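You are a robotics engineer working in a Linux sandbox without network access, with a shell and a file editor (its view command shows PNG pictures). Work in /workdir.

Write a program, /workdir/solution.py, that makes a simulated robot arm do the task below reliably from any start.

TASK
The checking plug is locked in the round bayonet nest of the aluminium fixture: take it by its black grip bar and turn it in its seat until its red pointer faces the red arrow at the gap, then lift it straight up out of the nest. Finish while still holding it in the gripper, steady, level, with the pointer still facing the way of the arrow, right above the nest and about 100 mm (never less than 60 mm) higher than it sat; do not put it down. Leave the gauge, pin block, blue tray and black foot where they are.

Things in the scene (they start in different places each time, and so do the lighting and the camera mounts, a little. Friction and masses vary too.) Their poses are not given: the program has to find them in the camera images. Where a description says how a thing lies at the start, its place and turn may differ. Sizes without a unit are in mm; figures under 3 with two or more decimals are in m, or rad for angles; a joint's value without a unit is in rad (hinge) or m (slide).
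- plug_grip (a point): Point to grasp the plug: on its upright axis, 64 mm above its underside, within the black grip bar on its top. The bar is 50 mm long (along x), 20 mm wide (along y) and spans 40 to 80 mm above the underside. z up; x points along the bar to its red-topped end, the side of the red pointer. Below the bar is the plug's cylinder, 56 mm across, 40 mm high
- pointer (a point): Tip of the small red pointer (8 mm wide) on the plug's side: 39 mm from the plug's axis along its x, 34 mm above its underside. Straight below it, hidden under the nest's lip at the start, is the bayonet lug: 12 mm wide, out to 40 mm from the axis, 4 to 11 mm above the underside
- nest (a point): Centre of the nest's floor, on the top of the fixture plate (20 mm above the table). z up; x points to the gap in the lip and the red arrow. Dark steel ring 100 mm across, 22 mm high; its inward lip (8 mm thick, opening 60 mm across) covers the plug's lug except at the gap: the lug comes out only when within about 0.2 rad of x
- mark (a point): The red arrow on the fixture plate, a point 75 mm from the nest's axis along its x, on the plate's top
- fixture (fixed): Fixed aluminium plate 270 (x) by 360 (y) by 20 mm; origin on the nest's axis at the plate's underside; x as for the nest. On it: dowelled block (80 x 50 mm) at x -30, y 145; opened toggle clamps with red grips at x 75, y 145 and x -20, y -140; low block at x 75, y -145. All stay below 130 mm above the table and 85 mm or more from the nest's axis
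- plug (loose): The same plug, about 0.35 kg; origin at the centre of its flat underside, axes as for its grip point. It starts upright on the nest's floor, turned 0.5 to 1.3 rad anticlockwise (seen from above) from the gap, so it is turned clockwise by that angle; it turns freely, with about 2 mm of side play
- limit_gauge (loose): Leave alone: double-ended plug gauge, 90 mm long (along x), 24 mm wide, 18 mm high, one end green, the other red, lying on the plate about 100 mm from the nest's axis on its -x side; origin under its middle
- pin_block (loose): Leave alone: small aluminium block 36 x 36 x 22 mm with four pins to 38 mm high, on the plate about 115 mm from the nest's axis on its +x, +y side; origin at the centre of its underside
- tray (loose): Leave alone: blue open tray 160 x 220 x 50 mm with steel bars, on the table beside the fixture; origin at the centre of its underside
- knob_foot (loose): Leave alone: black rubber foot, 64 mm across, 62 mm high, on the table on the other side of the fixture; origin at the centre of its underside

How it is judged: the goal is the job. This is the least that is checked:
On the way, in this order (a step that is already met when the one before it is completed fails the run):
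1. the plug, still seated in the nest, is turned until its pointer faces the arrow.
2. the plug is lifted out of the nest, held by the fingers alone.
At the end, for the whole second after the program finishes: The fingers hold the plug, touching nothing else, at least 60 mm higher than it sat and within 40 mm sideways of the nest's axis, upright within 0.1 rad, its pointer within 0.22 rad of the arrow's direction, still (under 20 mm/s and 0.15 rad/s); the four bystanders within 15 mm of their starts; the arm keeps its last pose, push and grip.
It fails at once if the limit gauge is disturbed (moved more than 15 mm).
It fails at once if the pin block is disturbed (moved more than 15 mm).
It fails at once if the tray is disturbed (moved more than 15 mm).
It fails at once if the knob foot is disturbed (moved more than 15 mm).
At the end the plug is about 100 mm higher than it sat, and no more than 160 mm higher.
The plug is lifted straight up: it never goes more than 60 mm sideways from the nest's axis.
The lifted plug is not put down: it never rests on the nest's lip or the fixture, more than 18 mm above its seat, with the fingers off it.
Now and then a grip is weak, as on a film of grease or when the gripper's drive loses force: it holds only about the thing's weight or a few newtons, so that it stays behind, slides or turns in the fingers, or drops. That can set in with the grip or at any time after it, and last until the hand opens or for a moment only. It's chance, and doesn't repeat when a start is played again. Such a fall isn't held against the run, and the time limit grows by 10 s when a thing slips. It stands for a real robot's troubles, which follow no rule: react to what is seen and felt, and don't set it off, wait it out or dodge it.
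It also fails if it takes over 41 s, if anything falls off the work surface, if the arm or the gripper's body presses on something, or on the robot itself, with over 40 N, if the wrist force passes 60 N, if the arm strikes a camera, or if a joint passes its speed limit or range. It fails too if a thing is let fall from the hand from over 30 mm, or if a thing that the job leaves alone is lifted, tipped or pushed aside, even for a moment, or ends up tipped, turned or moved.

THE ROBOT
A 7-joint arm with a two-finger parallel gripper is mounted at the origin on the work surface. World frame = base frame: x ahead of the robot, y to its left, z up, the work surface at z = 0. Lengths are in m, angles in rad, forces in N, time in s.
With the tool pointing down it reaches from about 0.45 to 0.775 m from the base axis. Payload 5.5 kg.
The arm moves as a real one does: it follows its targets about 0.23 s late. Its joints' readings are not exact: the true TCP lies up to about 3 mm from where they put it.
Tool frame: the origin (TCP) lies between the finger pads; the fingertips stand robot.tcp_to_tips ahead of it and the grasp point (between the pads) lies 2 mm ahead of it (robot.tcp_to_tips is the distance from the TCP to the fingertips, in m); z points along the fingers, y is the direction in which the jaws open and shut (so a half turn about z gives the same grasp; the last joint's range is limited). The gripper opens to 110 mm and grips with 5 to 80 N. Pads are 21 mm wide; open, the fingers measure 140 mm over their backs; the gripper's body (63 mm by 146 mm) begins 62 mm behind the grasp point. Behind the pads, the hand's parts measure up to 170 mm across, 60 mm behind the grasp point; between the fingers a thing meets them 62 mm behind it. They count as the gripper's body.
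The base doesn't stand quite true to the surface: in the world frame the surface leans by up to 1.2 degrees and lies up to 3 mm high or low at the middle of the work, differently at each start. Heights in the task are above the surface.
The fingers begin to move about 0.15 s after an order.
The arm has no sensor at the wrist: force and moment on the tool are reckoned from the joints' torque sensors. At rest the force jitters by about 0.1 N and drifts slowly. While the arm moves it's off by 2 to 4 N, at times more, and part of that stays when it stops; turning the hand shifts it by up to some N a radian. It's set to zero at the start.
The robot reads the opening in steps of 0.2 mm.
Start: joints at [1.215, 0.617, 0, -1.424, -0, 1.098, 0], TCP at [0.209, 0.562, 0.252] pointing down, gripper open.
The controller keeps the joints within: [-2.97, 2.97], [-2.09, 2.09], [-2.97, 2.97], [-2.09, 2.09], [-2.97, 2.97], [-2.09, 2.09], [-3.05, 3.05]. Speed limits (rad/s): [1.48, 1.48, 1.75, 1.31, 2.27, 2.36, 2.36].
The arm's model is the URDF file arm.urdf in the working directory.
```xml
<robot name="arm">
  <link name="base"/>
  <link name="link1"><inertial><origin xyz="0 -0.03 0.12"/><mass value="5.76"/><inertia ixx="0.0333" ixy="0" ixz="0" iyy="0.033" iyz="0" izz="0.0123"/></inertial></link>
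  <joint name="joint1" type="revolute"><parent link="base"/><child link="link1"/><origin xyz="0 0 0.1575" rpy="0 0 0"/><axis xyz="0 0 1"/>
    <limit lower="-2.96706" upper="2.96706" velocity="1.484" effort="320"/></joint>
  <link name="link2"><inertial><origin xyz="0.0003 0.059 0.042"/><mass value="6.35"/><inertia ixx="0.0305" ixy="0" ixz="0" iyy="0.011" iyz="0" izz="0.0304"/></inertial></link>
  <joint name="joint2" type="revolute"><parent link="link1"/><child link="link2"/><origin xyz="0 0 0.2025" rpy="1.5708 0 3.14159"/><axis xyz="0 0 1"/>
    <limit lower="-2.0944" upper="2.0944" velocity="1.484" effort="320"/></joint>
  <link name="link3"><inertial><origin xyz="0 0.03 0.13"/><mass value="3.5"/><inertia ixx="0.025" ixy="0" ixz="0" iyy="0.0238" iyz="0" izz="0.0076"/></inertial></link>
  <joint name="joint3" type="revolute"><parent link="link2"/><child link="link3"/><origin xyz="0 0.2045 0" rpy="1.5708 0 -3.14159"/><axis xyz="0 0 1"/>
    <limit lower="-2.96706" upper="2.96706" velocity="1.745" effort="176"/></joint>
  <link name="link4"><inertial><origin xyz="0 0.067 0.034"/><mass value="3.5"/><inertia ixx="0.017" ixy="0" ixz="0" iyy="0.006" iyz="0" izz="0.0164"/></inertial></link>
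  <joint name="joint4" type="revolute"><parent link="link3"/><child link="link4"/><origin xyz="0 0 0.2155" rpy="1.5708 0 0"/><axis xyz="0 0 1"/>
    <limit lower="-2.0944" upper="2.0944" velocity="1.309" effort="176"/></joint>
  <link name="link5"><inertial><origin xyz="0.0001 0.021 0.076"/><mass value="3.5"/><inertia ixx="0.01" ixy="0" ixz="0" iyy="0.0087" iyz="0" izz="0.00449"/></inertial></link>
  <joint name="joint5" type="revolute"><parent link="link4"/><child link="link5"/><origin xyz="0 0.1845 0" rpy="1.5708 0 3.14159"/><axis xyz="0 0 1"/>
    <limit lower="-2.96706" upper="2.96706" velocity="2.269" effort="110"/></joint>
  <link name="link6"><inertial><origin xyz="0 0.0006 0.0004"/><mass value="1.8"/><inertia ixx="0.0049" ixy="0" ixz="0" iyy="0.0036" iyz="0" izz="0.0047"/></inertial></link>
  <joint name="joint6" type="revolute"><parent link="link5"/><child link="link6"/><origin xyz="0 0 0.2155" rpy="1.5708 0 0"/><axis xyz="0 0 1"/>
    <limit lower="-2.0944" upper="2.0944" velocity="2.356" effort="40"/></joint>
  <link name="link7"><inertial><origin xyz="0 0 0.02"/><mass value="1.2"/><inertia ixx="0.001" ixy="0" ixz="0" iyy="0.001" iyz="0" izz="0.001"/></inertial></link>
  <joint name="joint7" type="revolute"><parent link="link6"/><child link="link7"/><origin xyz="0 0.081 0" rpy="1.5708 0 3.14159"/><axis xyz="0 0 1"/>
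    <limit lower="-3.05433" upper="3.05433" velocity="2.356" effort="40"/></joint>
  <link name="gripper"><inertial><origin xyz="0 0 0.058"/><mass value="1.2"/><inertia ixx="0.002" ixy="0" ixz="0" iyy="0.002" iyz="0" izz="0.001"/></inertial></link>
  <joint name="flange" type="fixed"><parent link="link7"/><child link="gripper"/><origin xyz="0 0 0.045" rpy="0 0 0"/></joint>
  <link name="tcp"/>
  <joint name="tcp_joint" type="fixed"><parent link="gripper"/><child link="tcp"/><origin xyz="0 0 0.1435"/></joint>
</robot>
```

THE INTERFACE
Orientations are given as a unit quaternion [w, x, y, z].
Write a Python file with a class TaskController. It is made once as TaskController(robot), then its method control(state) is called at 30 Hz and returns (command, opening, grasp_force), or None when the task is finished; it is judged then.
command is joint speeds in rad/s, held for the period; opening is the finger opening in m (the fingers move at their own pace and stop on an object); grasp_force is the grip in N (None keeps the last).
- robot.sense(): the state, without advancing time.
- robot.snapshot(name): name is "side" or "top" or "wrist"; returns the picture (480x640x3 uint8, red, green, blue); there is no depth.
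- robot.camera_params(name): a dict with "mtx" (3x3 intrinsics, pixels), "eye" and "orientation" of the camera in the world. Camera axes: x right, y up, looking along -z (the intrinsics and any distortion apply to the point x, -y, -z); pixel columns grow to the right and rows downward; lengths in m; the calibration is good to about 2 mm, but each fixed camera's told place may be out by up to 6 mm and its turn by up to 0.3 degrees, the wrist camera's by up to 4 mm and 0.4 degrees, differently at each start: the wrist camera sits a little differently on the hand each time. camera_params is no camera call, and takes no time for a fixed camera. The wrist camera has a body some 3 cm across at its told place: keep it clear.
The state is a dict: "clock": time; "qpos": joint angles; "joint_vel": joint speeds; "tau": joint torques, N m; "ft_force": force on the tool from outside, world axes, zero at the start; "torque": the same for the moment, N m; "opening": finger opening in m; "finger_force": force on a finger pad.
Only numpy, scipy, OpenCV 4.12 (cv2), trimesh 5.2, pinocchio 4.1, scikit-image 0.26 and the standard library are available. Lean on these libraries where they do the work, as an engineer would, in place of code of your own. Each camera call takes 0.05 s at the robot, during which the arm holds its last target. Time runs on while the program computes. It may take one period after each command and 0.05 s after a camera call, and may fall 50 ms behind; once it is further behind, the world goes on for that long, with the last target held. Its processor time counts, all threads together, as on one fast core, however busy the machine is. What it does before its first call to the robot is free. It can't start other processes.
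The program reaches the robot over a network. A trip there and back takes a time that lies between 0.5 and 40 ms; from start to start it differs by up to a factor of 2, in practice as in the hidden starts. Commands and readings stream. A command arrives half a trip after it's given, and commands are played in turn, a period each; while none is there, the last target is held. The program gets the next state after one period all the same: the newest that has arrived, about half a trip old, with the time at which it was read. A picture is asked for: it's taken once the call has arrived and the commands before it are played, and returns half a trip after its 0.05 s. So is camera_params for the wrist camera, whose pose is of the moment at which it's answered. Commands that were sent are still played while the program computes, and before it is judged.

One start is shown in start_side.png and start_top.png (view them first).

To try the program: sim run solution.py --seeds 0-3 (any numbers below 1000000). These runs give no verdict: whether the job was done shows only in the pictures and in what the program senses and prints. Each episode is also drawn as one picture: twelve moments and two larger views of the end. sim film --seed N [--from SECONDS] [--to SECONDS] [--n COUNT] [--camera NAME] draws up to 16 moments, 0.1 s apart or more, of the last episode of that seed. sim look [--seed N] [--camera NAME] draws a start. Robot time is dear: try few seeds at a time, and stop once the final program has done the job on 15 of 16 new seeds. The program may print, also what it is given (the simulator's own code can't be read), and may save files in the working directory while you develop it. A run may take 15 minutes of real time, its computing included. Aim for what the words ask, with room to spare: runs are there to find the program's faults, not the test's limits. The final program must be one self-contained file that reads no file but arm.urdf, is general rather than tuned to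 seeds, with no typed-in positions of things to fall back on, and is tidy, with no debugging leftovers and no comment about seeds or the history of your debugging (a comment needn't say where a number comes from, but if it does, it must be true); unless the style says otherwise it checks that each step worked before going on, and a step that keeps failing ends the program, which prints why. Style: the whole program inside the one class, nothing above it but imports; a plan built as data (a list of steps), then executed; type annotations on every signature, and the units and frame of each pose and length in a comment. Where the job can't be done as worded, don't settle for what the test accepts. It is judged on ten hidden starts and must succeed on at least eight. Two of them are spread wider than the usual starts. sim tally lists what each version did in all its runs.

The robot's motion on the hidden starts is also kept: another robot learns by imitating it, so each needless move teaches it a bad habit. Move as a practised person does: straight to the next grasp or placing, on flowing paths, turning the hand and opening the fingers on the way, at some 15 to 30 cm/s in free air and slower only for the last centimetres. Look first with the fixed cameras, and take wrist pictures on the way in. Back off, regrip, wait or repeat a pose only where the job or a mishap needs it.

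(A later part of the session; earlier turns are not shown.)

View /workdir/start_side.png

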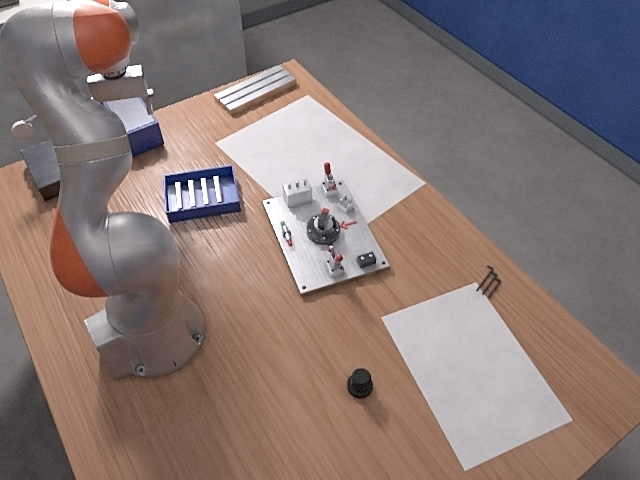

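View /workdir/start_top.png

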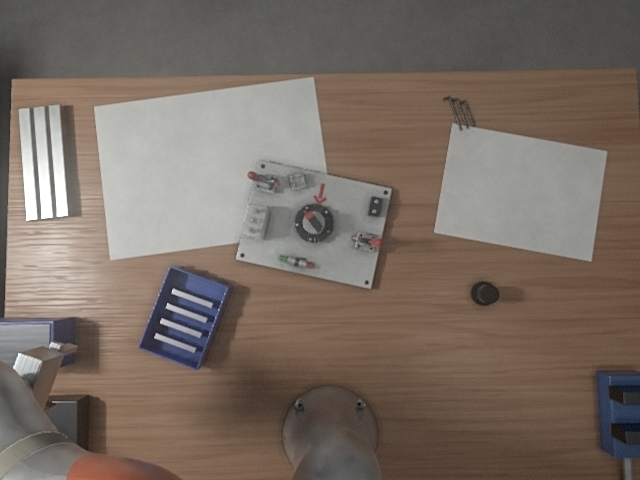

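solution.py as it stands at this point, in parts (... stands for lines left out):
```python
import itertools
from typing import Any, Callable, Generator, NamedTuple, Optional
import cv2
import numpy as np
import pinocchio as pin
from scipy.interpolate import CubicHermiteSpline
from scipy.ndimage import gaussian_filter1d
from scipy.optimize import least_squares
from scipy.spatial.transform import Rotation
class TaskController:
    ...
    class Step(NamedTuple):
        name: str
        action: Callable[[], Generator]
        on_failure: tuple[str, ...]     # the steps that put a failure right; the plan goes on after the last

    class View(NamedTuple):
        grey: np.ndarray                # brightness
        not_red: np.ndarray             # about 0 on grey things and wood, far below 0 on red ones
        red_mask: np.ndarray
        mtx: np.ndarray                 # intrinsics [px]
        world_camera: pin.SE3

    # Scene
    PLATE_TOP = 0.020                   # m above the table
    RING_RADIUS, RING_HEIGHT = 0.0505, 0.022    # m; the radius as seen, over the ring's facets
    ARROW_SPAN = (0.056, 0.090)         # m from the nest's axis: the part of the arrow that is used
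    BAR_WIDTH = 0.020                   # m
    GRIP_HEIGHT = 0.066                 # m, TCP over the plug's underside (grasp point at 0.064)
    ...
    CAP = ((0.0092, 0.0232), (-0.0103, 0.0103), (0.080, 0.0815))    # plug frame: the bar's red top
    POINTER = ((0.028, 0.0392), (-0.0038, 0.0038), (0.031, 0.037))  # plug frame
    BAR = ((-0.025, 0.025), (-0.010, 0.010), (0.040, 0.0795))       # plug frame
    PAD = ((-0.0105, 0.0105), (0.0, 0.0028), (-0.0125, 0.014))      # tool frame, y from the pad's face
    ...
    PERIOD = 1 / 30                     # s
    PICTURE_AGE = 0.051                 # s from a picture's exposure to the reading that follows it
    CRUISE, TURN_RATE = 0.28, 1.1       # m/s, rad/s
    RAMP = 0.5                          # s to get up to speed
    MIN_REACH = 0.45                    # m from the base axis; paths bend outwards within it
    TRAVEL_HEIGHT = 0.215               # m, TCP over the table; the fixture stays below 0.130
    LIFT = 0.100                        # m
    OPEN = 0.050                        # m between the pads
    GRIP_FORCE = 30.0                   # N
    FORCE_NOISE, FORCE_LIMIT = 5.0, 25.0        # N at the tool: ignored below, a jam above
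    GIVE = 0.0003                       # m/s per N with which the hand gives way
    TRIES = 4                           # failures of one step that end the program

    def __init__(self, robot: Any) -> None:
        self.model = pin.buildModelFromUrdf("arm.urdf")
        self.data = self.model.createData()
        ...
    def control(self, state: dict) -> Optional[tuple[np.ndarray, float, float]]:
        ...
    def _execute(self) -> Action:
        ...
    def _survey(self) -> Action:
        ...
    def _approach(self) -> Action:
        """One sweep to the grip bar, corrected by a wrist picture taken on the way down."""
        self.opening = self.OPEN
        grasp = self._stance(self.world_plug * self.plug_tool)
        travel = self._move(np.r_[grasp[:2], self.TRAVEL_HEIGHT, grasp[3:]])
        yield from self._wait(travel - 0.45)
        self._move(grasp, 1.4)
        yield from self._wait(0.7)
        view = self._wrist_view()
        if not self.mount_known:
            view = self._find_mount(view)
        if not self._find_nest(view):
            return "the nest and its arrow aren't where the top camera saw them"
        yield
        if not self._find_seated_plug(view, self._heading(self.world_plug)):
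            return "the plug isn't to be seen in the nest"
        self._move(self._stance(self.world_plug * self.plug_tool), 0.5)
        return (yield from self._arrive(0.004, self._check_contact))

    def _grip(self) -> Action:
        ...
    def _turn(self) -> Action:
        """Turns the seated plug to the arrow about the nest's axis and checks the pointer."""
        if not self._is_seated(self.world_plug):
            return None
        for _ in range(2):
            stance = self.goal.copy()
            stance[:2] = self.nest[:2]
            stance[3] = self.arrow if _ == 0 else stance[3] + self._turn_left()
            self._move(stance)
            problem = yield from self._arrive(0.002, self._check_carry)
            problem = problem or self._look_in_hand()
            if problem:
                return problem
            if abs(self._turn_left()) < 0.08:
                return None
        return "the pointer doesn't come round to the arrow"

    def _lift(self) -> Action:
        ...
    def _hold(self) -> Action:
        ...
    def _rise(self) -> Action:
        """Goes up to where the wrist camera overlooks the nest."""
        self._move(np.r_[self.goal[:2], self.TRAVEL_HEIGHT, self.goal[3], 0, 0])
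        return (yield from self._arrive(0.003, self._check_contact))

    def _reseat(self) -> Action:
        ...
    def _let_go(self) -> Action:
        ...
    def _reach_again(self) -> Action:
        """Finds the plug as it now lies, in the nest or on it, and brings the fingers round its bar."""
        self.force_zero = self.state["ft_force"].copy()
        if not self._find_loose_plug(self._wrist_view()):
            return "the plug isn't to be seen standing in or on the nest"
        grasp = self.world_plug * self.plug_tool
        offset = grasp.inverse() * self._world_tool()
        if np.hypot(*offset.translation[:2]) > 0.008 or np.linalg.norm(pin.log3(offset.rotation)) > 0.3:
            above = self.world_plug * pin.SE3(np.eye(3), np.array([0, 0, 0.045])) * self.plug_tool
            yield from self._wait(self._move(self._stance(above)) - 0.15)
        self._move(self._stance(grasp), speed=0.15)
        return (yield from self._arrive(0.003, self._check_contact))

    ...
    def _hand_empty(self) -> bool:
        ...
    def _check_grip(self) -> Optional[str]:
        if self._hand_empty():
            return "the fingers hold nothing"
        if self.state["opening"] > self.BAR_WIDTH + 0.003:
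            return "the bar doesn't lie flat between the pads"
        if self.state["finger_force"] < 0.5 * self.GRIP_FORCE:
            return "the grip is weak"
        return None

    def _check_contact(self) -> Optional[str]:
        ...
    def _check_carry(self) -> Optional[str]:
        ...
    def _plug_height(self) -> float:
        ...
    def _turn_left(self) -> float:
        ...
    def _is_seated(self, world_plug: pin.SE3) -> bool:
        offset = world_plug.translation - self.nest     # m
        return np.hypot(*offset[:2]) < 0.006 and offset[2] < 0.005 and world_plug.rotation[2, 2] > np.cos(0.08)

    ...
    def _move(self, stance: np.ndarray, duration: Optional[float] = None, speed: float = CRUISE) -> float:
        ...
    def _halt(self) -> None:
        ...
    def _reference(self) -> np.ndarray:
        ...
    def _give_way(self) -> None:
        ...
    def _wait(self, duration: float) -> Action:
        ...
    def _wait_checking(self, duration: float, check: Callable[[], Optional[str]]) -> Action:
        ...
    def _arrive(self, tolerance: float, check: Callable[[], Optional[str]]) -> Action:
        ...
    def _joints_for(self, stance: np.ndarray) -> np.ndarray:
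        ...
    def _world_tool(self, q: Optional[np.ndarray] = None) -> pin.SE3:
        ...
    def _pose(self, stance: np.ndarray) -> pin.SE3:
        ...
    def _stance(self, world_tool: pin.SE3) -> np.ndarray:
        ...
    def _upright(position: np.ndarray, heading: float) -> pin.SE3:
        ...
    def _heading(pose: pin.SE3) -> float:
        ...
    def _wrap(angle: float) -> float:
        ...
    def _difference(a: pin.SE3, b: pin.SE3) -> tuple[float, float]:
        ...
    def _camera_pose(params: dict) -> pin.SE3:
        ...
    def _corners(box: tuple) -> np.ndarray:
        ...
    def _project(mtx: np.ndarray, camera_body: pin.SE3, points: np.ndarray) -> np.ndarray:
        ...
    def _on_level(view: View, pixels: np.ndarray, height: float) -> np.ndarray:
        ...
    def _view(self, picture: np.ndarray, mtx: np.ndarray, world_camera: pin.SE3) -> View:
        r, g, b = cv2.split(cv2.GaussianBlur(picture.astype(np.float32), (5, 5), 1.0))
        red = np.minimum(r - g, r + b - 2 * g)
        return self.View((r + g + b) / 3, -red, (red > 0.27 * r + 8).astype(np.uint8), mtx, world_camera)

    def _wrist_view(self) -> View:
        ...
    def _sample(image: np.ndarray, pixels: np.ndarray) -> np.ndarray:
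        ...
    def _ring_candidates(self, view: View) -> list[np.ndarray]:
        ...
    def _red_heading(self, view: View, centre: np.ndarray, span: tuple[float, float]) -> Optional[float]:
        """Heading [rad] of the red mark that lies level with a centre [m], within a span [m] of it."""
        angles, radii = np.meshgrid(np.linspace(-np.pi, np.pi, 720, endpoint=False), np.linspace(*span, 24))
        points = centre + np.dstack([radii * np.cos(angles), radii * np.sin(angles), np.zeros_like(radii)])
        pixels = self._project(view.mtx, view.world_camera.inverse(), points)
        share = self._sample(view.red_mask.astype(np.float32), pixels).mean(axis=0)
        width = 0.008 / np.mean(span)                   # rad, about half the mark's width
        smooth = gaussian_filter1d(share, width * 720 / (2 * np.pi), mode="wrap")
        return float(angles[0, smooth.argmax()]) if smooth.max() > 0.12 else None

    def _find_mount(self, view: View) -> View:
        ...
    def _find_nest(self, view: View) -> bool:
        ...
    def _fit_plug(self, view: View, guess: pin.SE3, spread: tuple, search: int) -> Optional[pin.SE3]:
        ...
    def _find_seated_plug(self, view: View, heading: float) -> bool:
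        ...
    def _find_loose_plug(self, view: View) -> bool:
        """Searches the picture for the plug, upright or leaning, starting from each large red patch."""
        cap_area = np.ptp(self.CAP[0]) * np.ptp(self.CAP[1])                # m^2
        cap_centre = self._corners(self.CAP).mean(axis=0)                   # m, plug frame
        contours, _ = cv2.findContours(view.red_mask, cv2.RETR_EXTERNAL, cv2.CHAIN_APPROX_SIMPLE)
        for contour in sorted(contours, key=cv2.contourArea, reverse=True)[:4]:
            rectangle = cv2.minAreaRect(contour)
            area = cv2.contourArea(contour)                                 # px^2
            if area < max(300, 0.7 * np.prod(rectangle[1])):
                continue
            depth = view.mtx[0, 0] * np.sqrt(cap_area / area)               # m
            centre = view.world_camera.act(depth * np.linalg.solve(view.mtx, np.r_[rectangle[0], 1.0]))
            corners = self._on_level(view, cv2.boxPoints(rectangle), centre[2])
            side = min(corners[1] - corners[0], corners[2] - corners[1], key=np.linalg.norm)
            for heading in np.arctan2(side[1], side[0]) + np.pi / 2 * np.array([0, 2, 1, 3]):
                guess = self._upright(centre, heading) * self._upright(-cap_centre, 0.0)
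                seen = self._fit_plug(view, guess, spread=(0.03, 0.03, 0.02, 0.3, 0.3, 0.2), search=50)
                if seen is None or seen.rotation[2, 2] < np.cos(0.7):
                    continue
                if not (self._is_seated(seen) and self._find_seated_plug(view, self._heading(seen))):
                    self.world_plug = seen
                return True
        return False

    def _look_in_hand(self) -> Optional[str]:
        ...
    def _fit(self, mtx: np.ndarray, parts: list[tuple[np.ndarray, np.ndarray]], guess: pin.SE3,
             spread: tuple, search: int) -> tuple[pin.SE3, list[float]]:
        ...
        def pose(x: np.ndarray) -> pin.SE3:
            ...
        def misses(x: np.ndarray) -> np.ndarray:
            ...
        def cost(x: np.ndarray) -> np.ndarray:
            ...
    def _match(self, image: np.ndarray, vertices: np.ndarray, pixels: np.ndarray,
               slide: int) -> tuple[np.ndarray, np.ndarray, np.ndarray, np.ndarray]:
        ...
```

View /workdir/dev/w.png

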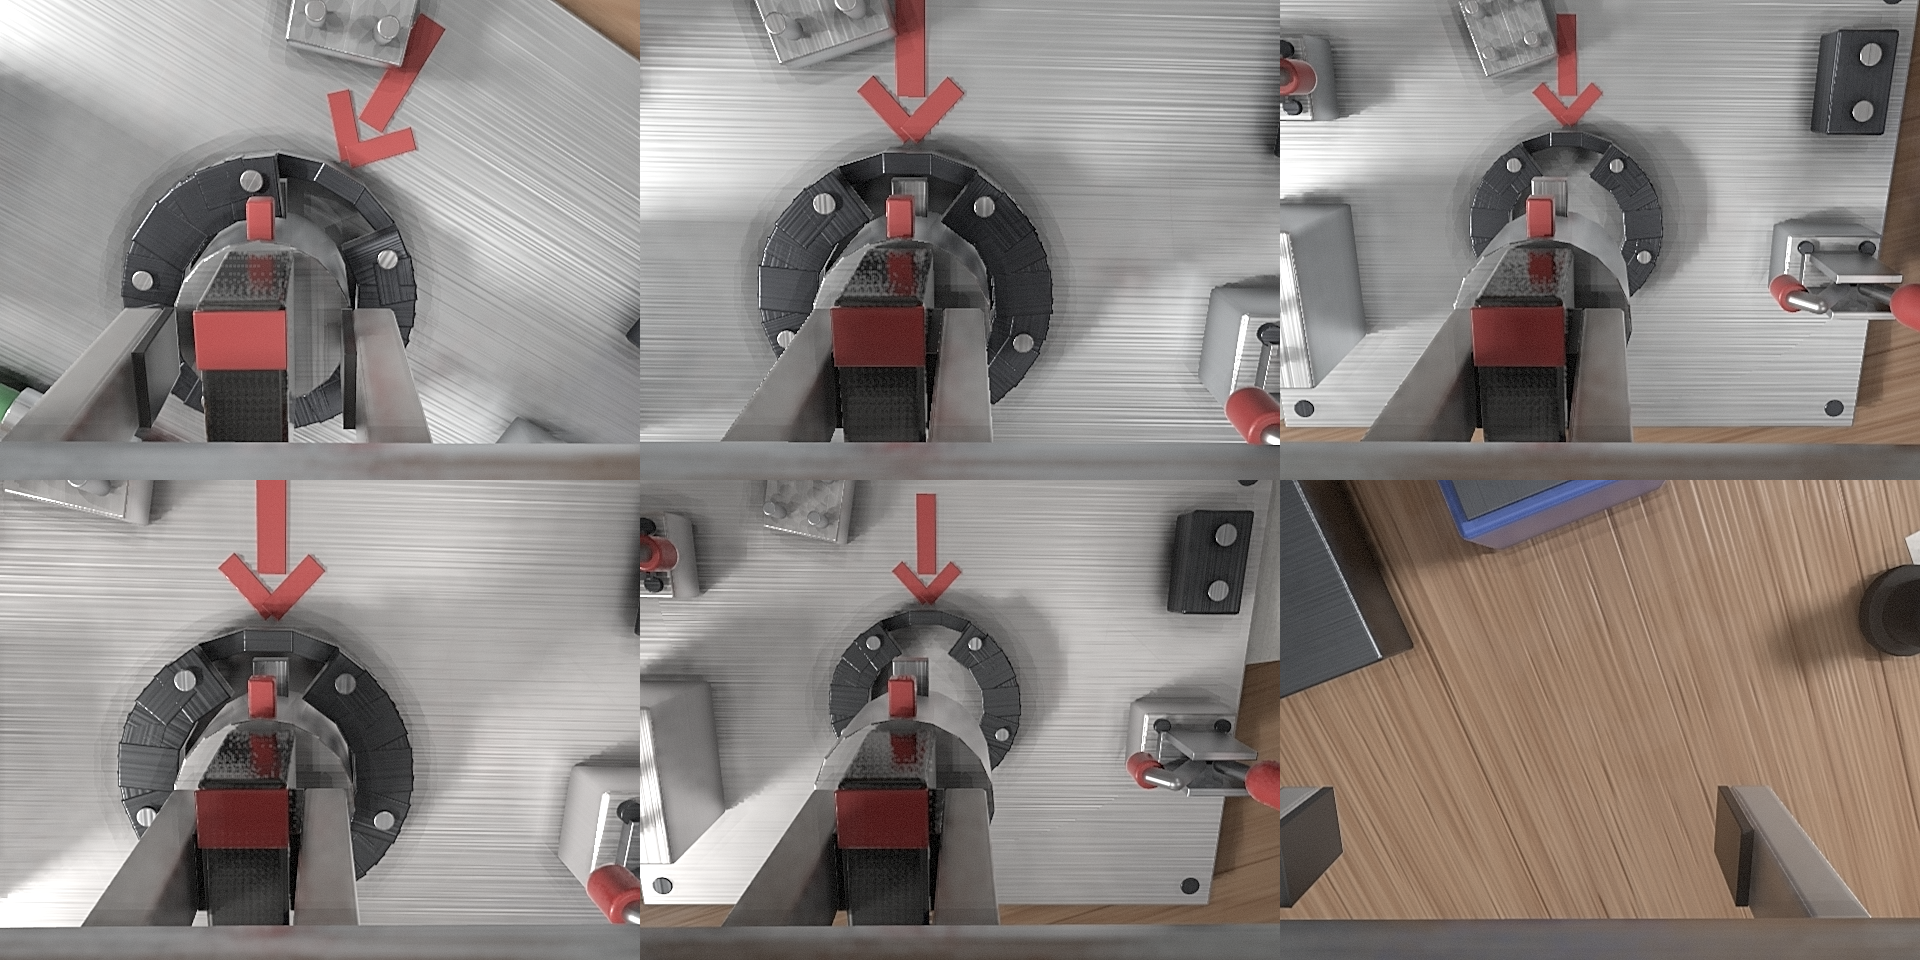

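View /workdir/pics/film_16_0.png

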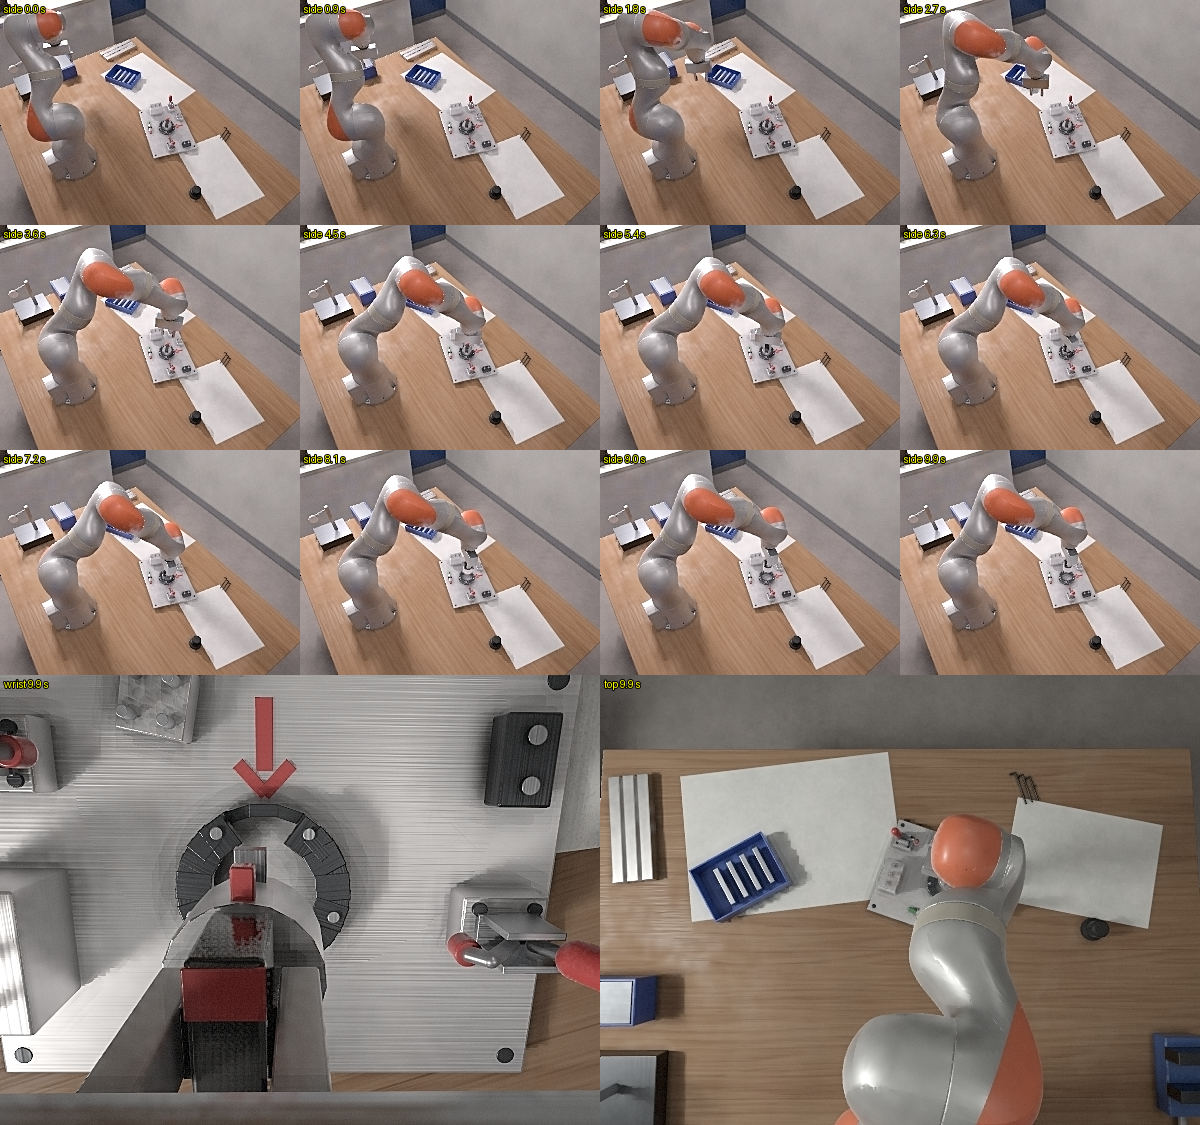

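```bash
cd /workdir; python3 - <<'E'
s=open('solution.py').read()
def rep(a,b):
    global s
    assert s.count(a)==1,a
    s=s.replace(a,b)
rep("        red_mask: np.ndarray\n","        redness: np.ndarray             # the same, positive and as a share of the red channel\n")
rep("-red, (red > 0.27 * r + 8).astype(np.uint8), mtx","-red, red / (r + 30), mtx")
rep("share = self._sample(view.red_mask.astype(np.float32), pixels).mean(axis=0)","share = np.clip((self._sample(view.redness, pixels) - 0.1) / 0.15, 0, 1).mean(axis=0)")
rep("contours, _ = cv2.findContours(view.red_mask, cv2","contours, _ = cv2.findContours((view.redness > 0.27).astype(np.uint8), cv2")
rep("0.5 * self.GRIP_FORCE","0.7 * self.GRIP_FORCE")
rep("TRIES = 4 ","TRIES = 6 ")
rep("= 5.0, 25.0 ","= 6.0, 25.0 ")
rep("self._arrive(0.004,","self._arrive(0.003,")
rep("offset[2] < 0.005 and world_plug.rotation[2, 2] > np.cos(0.08)","offset[2] < 0.012 and world_plug.rotation[2, 2] > np.cos(0.15)")
rep("""        for _ in range(2):
            stance = self.goal.copy()
            stance[:2] = self.nest[:2]
            stance[3] = self.arrow if _ == 0 else stance[3] + self._turn_left()
            self._move(stance)
""","""        for _ in range(2):
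            self._move(np.r_[self.nest[:2], self.goal[2], self.goal[3] + self._turn_left(), self.goal[4:]])
""")
rep("""        offset = grasp.inverse() * self._world_tool()
        if np.hypot(*offset.translation[:2]) > 0.008 or np.linalg.norm(pin.log3(offset.rotation)) > 0.3:
""","""        shift, turn = self._difference(grasp, self._world_tool())
        if shift < 0.002 and turn < 0.04:
            return None
        if np.hypot(*grasp.actInv(self._world_tool().translation)[:2]) > 0.008 or turn > 0.3:
""")
open('solution.py','w').write(s)
E
cat > dev/off.py <<'E'
import sys,pickle,numpy as np,glob;sys.path.insert(0,'.')
import solution;from solution import TaskController as T
np.set_printoptions(precision=3,suppress=True)
g=solution.gaussian_filter1d;M=[]
def gg(*a,**k): r=g(*a,**k);M.append(round(float(r.max()),2));return r
solution.gaussian_filter1d=gg
class R:
    def __init__(s,d,f):s.d=d;s.f=f;s.t=0
    def sense(s):s.t+=.07;return dict(s.d['state'],clock=s.t)
    def snapshot(s,n):return s.f(s.d[n][0])
    def camera_params(s,n):return s.d[n][1]
for name,f in dict(plain=lambda a:a,dark=lambda a:(a*.5).astype('u1'),bright=lambda a:np.clip(a*1.5,0,255).astype('u1'),warm=lambda a:np.clip(a*[1.15,1,.8],0,255).astype('u1'),cold=lambda a:np.clip(a*[.85,1,1.15],0,255).astype('u1')).items():
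  print(name)
  for p in sorted(glob.glob('dev/start*.pkl')):
    M.clear();c=T(R(pickle.load(open(p,'rb')),f));r=list(c._survey());print(' ',c.mount_known,c.nest,round(c.arrow,2),round(c._heading(c.world_plug),2),M)
E
python3 dev/off.py; cat solution.py dev/wrap.py > trial.py; sim run trial.py --seeds 1,4,5,6,7,8,9,10 | grep -v drawn
```

```text
plain
  True [0.595 0.    0.02 ] 0.09 0.79 [0.67, 0.86]
  True [ 0.593 -0.06   0.02 ] -0.26 0.25 [0.66, 0.87]
  True [ 0.56  -0.127  0.02 ] -0.36 0.69 [0.66, 0.85]
  True [0.57 0.08 0.02] 0.31 0.96 [0.57, 0.82]
  True [0.522 0.013 0.02 ] -0.14 0.38 [0.65, 0.83]
  True [ 0.565 -0.065  0.02 ] -0.29 0.31 [0.68, 0.83]
  True [ 0.53 -0.05  0.02] -0.09 0.65 [0.49, 0.76]
  True [ 0.605 -0.005  0.02 ] -0.18 0.97 [0.73, 0.89]
dark
  True [0.595 0.    0.02 ] 0.09 0.81 [0.53, 0.8]
  True [ 0.593 -0.06   0.02 ] -0.26 0.27 [0.48, 0.79]
  True [ 0.56  -0.127  0.02 ] -0.36 0.7 [0.53, 0.8]
  True [0.57 0.08 0.02] 0.31 0.96 [0.43, 0.77]
  True [0.522 0.013 0.02 ] -0.14 0.39 [0.49, 0.77]
  True [ 0.565 -0.065  0.02 ] -0.29 0.32 [0.53, 0.75]
  True [ 0.53 -0.05  0.02] -0.1 0.65 [0.31, 0.65]
  True [ 0.605 -0.005  0.02 ] -0.18 0.99 [0.63, 0.84]
bright
  True [0.595 0.    0.02 ] 0.09 0.79 [0.71, 0.88]
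  True [ 0.593 -0.06   0.02 ] -0.26 0.24 [0.7, 0.88]
  True [ 0.56  -0.127  0.02 ] -0.36 0.69 [0.67, 0.87]
  True [0.57 0.08 0.02] 0.31 0.96 [0.56, 0.84]
  True [0.522 0.013 0.02 ] -0.14 0.38 [0.68, 0.85]
  True [ 0.565 -0.065  0.02 ] -0.29 0.31 [0.71, 0.85]
  True [ 0.53 -0.05  0.02] -0.1 0.65 [0.56, 0.79]
  True [ 0.605 -0.005  0.02 ] -0.18 0.96 [0.75, 0.9]
warm
  True [0.595 0.    0.02 ] 0.09 0.79 [0.6, 0.83]
  True [ 0.593 -0.06   0.02 ] -0.26 0.24 [0.58, 0.84]
  True [ 0.56  -0.127  0.02 ] -0.36 0.69 [0.59, 0.82]
  True [0.57 0.08 0.02] 0.31 0.96 [0.0, 0.0, 0.47, 0.79]
  True [0.522 0.013 0.02 ] -0.14 0.38 [0.57, 0.8]
  True [ 0.565 -0.065  0.02 ] -0.3 0.31 [0.6, 0.79]
  True [ 0.53 -0.05  0.02] -0.1 0.65 [0.37, 0.71]
  True [ 0.605 -0.005  0.02 ] -0.18 0.97 [0.66, 0.86]
cold
  True [0.595 0.    0.02 ] 0.08 0.81 [0.25, 0.66]
  True [ 0.593 -0.06   0.02 ] -0.26 0.28 [0.2, 0.65]
  True [ 0.56  -0.127  0.02 ] -0.36 0.7 [0.25, 0.67]
  True [0.57 0.08 0.02] 0.31 0.96 [0.17, 0.62]
  True [0.522 0.013 0.02 ] -0.14 0.39 [0.21, 0.64]
  True [ 0.565 -0.065  0.02 ] -0.3 0.32 [0.23, 0.61]
  True [0. 0. 0.] 0.0 0.0 [0.06, 0.41, 0.0, 0.0, 0.0, 0.0, 0.0, 0.0, 0.0, 0.0]
  True [ 0.605 -0.005  0.02 ] -0.19 0.99 [0.32, 0.72]
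seed 1: ran (9.08 s)
  peaks (forces smoothed over 0.04 s; joint_speed as a share of its limit): {'wrist_N': 6.29, 'joint_speed': 0.45}
  printed:
      5.9 turn inhand None [-1.586  0.114 -1.223] [0.001 0.017 0.018] world [-1.567 -0.494 -1.17 ] left -0.033
      7.8 hold inhand None [-1.41   0.118 -1.372] [0.001 0.014 0.018] world [-1.466 -0.318 99.111] left -0.018
    Done: holding the plug 99 mm over its seat.
      id 409803 nest [0.577 0.069 0.019] arrow 0.31 survey@0.0 approach@0.1 grip@4.1 turn@4.4 lift@5.9 hold@7.7
       [0.69 1.  ]23ms [0.76]24ms [1.   0.89 0.4 ]41ms [1.   0.97 0.34]33ms [1.   0.91 0.37]32ms
       F {'survey': 0.1, 'approach': 4.5, 'grip': 8.5, 'turn': 7.3, 'lift': 7.9, 'hold': 6.8}
seed 4: ran (9.61 s, 0.05 s of it while the program computed)
  peaks (forces smoothed over 0.04 s; joint_speed as a share of its limit): {'wrist_N': 7.81, 'joint_speed': 0.43}
  printed:
      6.1 turn inhand None [-1.199  0.558 -1.412] [0.002 0.015 0.002] world [-0.616  0.774 -1.089] left -0.016
      7.9 hold inhand None [-2.29   1.292 -4.685] [ 0.008  0.029 -0.003] world [-1.865  1.886 95.685] left 0.003
      8.2 hold inhand None [-2.282  1.555 -4.646] [ 0.011  0.029 -0.004] world [-1.842  2.161 96.271] left 0.004
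    Done: holding the plug 96 mm over its seat.
      id 404970 nest [ 0.568 -0.066  0.022] arrow -0.30 survey@0.0 approach@0.1 grip@4.4 turn@4.8 lift@6.1 hold@7.8
       [0.91 0.91]32ms [0.94]20ms [1.   1.   0.51]33ms [1.   0.97 0.16]36ms [0.99 0.97 0.2 ]48ms [1.   1.   0.17]61ms
       F {'survey': 0.0, 'approach': 5.9, 'grip': 5.5, 'turn': 8.1, 'lift': 8.0, 'hold': 8.5}
seed 5: ran (8.92 s)
  peaks (forces smoothed over 0.04 s; joint_speed as a share of its limit): {'wrist_N': 8.28, 'joint_speed': 0.41}
  printed:
      5.8 turn inhand None [-0.661  0.563 -1.065] [ 0.006 -0.001 -0.003] world [-0.674  0.596 -0.726] left -0.012
      7.6 hold inhand None [-0.52   0.555 -1.222] [ 0.005 -0.004 -0.003] world [-0.533  0.586 98.582] left 0.003
    Done: holding the plug 99 mm over its seat.
      id 399740 nest [0.521 0.011 0.019] arrow -0.16 survey@0.0 approach@0.1 grip@4.2 turn@4.5 lift@5.8 hold@7.5
       [0.92 0.88]28ms [0.79]27ms [1.   1.   0.55]32ms [1.   0.97 0.16]36ms [1.  0.9 0.1]44ms
       F {'survey': 0.0, 'approach': 4.8, 'grip': 16.6, 'turn': 9.2, 'lift': 8.9, 'hold': 7.7}
seed 6: ran (9.45 s, 0.05 s of it while the program computed)
  peaks (forces smoothed over 0.04 s; joint_speed as a share of its limit): {'wrist_N': 6.59, 'joint_speed': 0.45}
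  printed:
      6.3 turn inhand None [-1.02   0.48  -0.637] [ 0.003  0.016 -0.001] world [-0.947  0.492 -0.484] left -0.011
      8.1 hold inhand None [-2.023  0.794 -0.809] [0.007 0.026 0.001] world [-2.084  0.983 99.137] left -0.001
    Done: holding the plug 99 mm over its seat.
      id 443986 nest [ 0.528 -0.049  0.021] arrow -0.09 survey@0.0 approach@0.1 grip@4.4 turn@4.8 lift@6.3 hold@8.1
       [0.87 0.93]28ms [0.91]20ms [1.   0.9  0.55]38ms [1.   0.91 0.29]31ms [1.   0.94 0.19]44ms
       F {'survey': 0.0, 'approach': 4.2, 'grip': 13.6, 'turn': 7.0, 'lift': 6.9, 'hold': 5.4}
seed 7: ran (9.67 s)
  peaks (forces smoothed over 0.04 s; joint_speed as a share of its limit): {'wrist_N': 9.69, 'joint_speed': 0.46}
  printed:
      6.6 turn inhand None [-0.129  0.439  1.128] [ 0.    -0.002  0.007] world [-0.078  0.409  1.686] left -0.019
      8.4 hold inhand None [-0.249  0.431  0.717] [-0.001 -0.004  0.006] world [-0.225  0.483 98.68 ] left -0.006
    Done: holding the plug 99 mm over its seat.
      id 374710 nest [ 0.604 -0.006  0.02 ] arrow -0.19 survey@0.0 approach@0.1 grip@4.4 turn@4.7 lift@6.6 hold@8.3
       [0.74 0.87]28ms [0.83]28ms [1.   1.   0.57]31ms [1.   0.75 0.11]56ms [1.   0.69 0.08]36ms
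       F {'survey': 0.0, 'approach': 5.1, 'grip': 2.9, 'turn': 10.2, 'lift': 8.1, 'hold': 8.4}
seed 8: ran (9.17 s, 0.07 s of it while the program computed)
  peaks (forces smoothed over 0.04 s; joint_speed as a share of its limit): {'wrist_N': 5.73, 'joint_speed': 0.45}
  printed:
      6.0 turn inhand None [-0.674  0.46   0.695] [-0.     0.004  0.002] world [-0.631  0.262  0.833] left -0.016
      7.9 hold inhand None [-1.751  0.355  0.362] [0.    0.014 0.008] world [-1.861  0.    98.93 ] left -0.008
    Done: holding the plug 99 mm over its seat.
      id 429853 nest [0.583 0.074 0.016] arrow 0.20 survey@0.0 approach@0.1 grip@4.2 turn@4.6 lift@6.0 hold@7.8
       [0.78 0.96]32ms [0.94]28ms [1.   1.   0.66]15ms [1.   0.84 0.18]44ms [0.96 0.91 0.18]40ms
       F {'survey': 0.0, 'approach': 4.0, 'grip': 4.3, 'turn': 7.2, 'lift': 8.0, 'hold': 5.7}
seed 9: ran (9.82 s)
  peaks (forces smoothed over 0.04 s; joint_speed as a share of its limit): {'wrist_N': 6.68, 'joint_speed': 0.46}
  printed:
      6.7 turn inhand None [-2.08   0.906 -0.815] [ 0.008  0.014 -0.005] world [-1.871  0.35  -0.424] left -0.010
      8.5 hold inhand None [-2.033  1.282 -0.66 ] [ 0.012  0.014 -0.007] world [-2.4    0.832 98.755] left 0.007
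    Done: holding the plug 99 mm over its seat.
      id 416370 nest [ 0.624 -0.045  0.017] arrow 0.19 survey@0.0 approach@0.1 grip@4.5 turn@4.8 lift@6.7 hold@8.4
       [1.   0.93]26ms [0.81]28ms [1.  1.  0.4]40ms [1.   0.88 0.27]36ms [1.   1.   0.16]58ms
       F {'survey': 0.0, 'approach': 4.4, 'grip': 6.9, 'turn': 8.3, 'lift': 9.3, 'hold': 8.6}
seed 10: ran (9.69 s)
  peaks (forces smoothed over 0.04 s; joint_speed as a share of its limit): {'wrist_N': 6.47, 'joint_speed': 0.46}
  printed:
      6.6 turn inhand None [-1.963  0.144  1.787] [0.001 0.022 0.012] world [-1.817  0.48   2.033] left -0.023
      8.4 hold inhand None [-1.963  0.389  1.472] [0.003 0.019 0.008] world [-1.882  0.873 98.761] left -0.008
    Done: holding the plug 99 mm over its seat.
      id 443089 nest [ 0.564 -0.012  0.017] arrow -0.24 survey@0.0 approach@0.1 grip@4.3 turn@4.7 lift@6.6 hold@8.3
       [0.8  0.72]28ms [0.86]20ms [0.98 1.   0.59]27ms [1.   0.75 0.19]47ms [1.   0.66 0.11]52ms
       F {'survey': 0.0, 'approach': 3.5, 'grip': 15.8, 'turn': 7.1, 'lift': 7.3, 'hold': 5.3}
8 run
```

```bash
cd /workdir; cat > dev/ih.py <<'E'
import sys,pickle,numpy as np,glob,cv2,pinocchio as pin;sys.path.insert(0,'.')
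from solution import TaskController as T
np.set_printoptions(precision=3,suppress=True,linewidth=170)
c=T.__new__(T);c.model=pin.buildModelFromUrdf('arm.urdf');c.data=c.model.createData();c.tcp=c.model.getFrameId('tcp')
pt=pin.SE3(np.diag([-1.,1,-1]),np.array([0,0,.066]));rows=[]
for id in sys.argv[1:]:
    L,P=pickle.load(open(f'dev/run{id}.pkl','rb'));row=[]
    for n,t,im,K,H,st in P:
        if n not in('turn','hold'):continue
        v=c._view(im,K,pin.SE3(H));wt=c._world_tool(st['qpos']-st['joint_vel']*.051);g=v.world_camera.inverse()*wt*pt.inverse();o=f'{id} {n}'
        for parts in ([(v.not_red,c.CAP),(v.not_red,c.POINTER),(v.grey,c.BAR)],[(-v.redness*200,c.CAP),(-v.redness*200,c.POINTER)],[(v.not_red,c.CAP),(v.not_red,c.POINTER)]):
            p,sh=c._fit(K,[(i,c._corners(b)) for i,b in parts],g,(0.005, 0.002, 0.01, 0.01, 0.05, 0.1),40);d=g.inverse()*p
            o+=f' | {np.round(d.act(np.array([0,0,.066]))*1e3-[0,0,66],1)} {pin.log3(d.rotation)[1]:.3f} {np.round(sh,1)}'
        print(o)
        z=cv2.resize(im,None,fx=3,fy=3,interpolation=cv2.INTER_CUBIC)
        for b in (c.CAP,c.POINTER):cv2.polylines(z,[cv2.convexHull((c._project(K,p,c._corners(b))*3+1).round().astype(np.int32))],True,(0,255,0))
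        row.append(z[500:1200,500:960])
    rows+=row[:2]
cv2.imwrite('dev/w.png',np.vstack([np.hstack(rows[:4]),np.hstack(rows[4:8])])[...,::-1])
E
python3 dev/ih.py 404970 443089 374710 396401 443986 429853 416370 409803 407259 389203 399740
```

View /workdir/dev/w.png

```text
404970 turn | [-0.2  0.4 -1.4] 0.016 [1.  1.  0.2] | [ 1.1 -0.3  2.7] 0.038 [0.8 1. ] | [-0.2  0.4 -1.4] 0.017 [1. 1.]
404970 hold | [-0.4  0.7 -4.9] 0.029 [1.  1.  0.2] | [ 1.  -0.2 -0.7] 0.046 [0.8 0.8] | [-0.4  0.5 -4.8] 0.028 [1. 1.]
404970 hold | [-0.3  0.5 -4.6] 0.029 [1.  0.8 0.2] | [ 1.1 -0.1 -0.6] 0.046 [0.8 0.9] | [-0.3  0.5 -4.7] 0.028 [1.  0.9]
443089 turn | [-0.5  0.1  1.9] 0.022 [1.  0.7 0.2] | [ 1.2 -0.6  6.3] 0.044 [0.8 0.8] | [-0.5  0.4  1.8] 0.022 [1.  0.8]
443089 hold | [-0.8  0.2  1.3] 0.018 [1.  0.7 0.1] | [ 0.7 -0.5  5.3] 0.039 [0.9 0.8] | [-0.8  0.4  1.3] 0.019 [1.  0.7]
374710 turn | [-0.4  0.5  1. ] -0.003 [1.  0.8 0.1] | [ 1.3 -0.4  5.4] 0.017 [0.8 0.9] | [-0.4  0.5  1.1] -0.001 [1.  0.8]
374710 hold | [-0.5  0.6  0.7] -0.005 [1.  0.7 0.1] | [ 0.9 -0.2  4.5] 0.012 [0.9 0.9] | [-0.5  0.7  0.7] -0.005 [1.  0.7]
396401 turn | [0.6 0.2 2.5] 0.015 [1.  0.9 0.1] | [ 2.  -0.4  6.2] 0.031 [0.8 0.9] | [0.7 0.2 2.6] 0.014 [1.  0.9]
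396401 hold | [0.6 0.4 2.7] 0.018 [1.  1.  0.1] | [ 2.  -0.3  6.4] 0.036 [0.8 0.8] | [0.7 0.4 2.8] 0.017 [1.  0.9]
443986 turn | [ 0.1  0.2 -0.6] 0.016 [1.  0.9 0.3] | [ 1.1 -0.5  2.6] 0.038 [0.9 0.9] | [ 0.1  0.2 -0.3] 0.023 [1.  0.9]
443986 hold | [-0.2  0.2 -0.8] 0.026 [1.  0.9 0.2] | [ 1.  -0.6  2.5] 0.042 [0.9 0.7] | [-0.1  0.2 -0.5] 0.028 [1.  0.9]
429853 turn | [-0.5  0.4  0.7] 0.004 [1.  0.8 0.2] | [ 0.7 -0.3  4.4] 0.031 [0.9 0.8] | [-0.6  0.5  0.7] 0.010 [1.  0.9]
429853 hold | [-0.8  0.5  0.3] 0.013 [1.  0.9 0.1] | [ 0.8 -0.1  4.7] 0.036 [0.9 0.8] | [-0.7  0.6  0.6] 0.015 [1.  0.9]
416370 turn | [-1.1  0.4 -0.7] 0.014 [1.  0.9 0.3] | [ 0.8 -0.5  3.8] 0.026 [1.  0.7] | [-0.9  0.3 -0.6] 0.011 [1.  0.9]
416370 hold | [-1.   0.3 -0.6] 0.014 [1.  1.  0.2] | [ 0.5 -0.6  3.7] 0.041 [0.9 0.8] | [-0.9  0.2 -0.4] 0.015 [1.  0.9]
409803 turn | [-0.4  0.1 -1.3] 0.017 [1.  0.9 0.3] | [ 1.3 -0.5  2.9] 0.027 [1.  0.7] | [-0.3  0.3 -1. ] 0.018 [1. 1.]
409803 hold | [-0.5  0.2 -1.4] 0.014 [1.  0.9 0.4] | [ 1.4 -0.5  3. ] 0.024 [0.9 0.6] | [-0.4  0.4 -1.1] 0.017 [1.  0.9]
407259 turn | [-0.4  0.2  0.6] 0.007 [1.  0.8 0.2] | [ 1.5 -0.5  5. ] 0.020 [0.8 0.9] | [-0.3  0.3  0.6] 0.002 [1.  0.8]
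407259 hold | [-0.3  0.2  0.3] -0.005 [1.  0.7 0.2] | [ 0.  -0.5  1.6] 0.017 [0.7 0.6] | [-0.3  0.1  0.4] -0.002 [1.  0.6]
389203 turn | [-0.7  0.6  0.4] -0.012 [1.  0.9 0.2] | [ 0.8 -0.5  4.7] 0.010 [1.  0.9] | [-0.8  0.3  0.6] -0.007 [1.  0.8]
389203 hold | [-1.   0.4 -0.2] -0.016 [1.  0.7 0.1] | [ 0.  -0.   3.3] 0.009 [1.  0.9] | [-1.2  0.4 -0.2] -0.008 [1.  0.8]
399740 turn | [-0.7  0.1 -1. ] -0.001 [1.  1.  0.1] | [ 0.8 -0.8  3.6] 0.023 [0.9 0.9] | [-0.7  0.1 -1. ] 0.001 [1. 1.]
399740 hold | [-0.8  0.4 -1.2] -0.002 [1.  0.8 0.1] | [ 0.5 -0.6  3.1] 0.027 [1.  0.9] | [-0.8  0.3 -1.1] -0.001 [1.  0.8]
```

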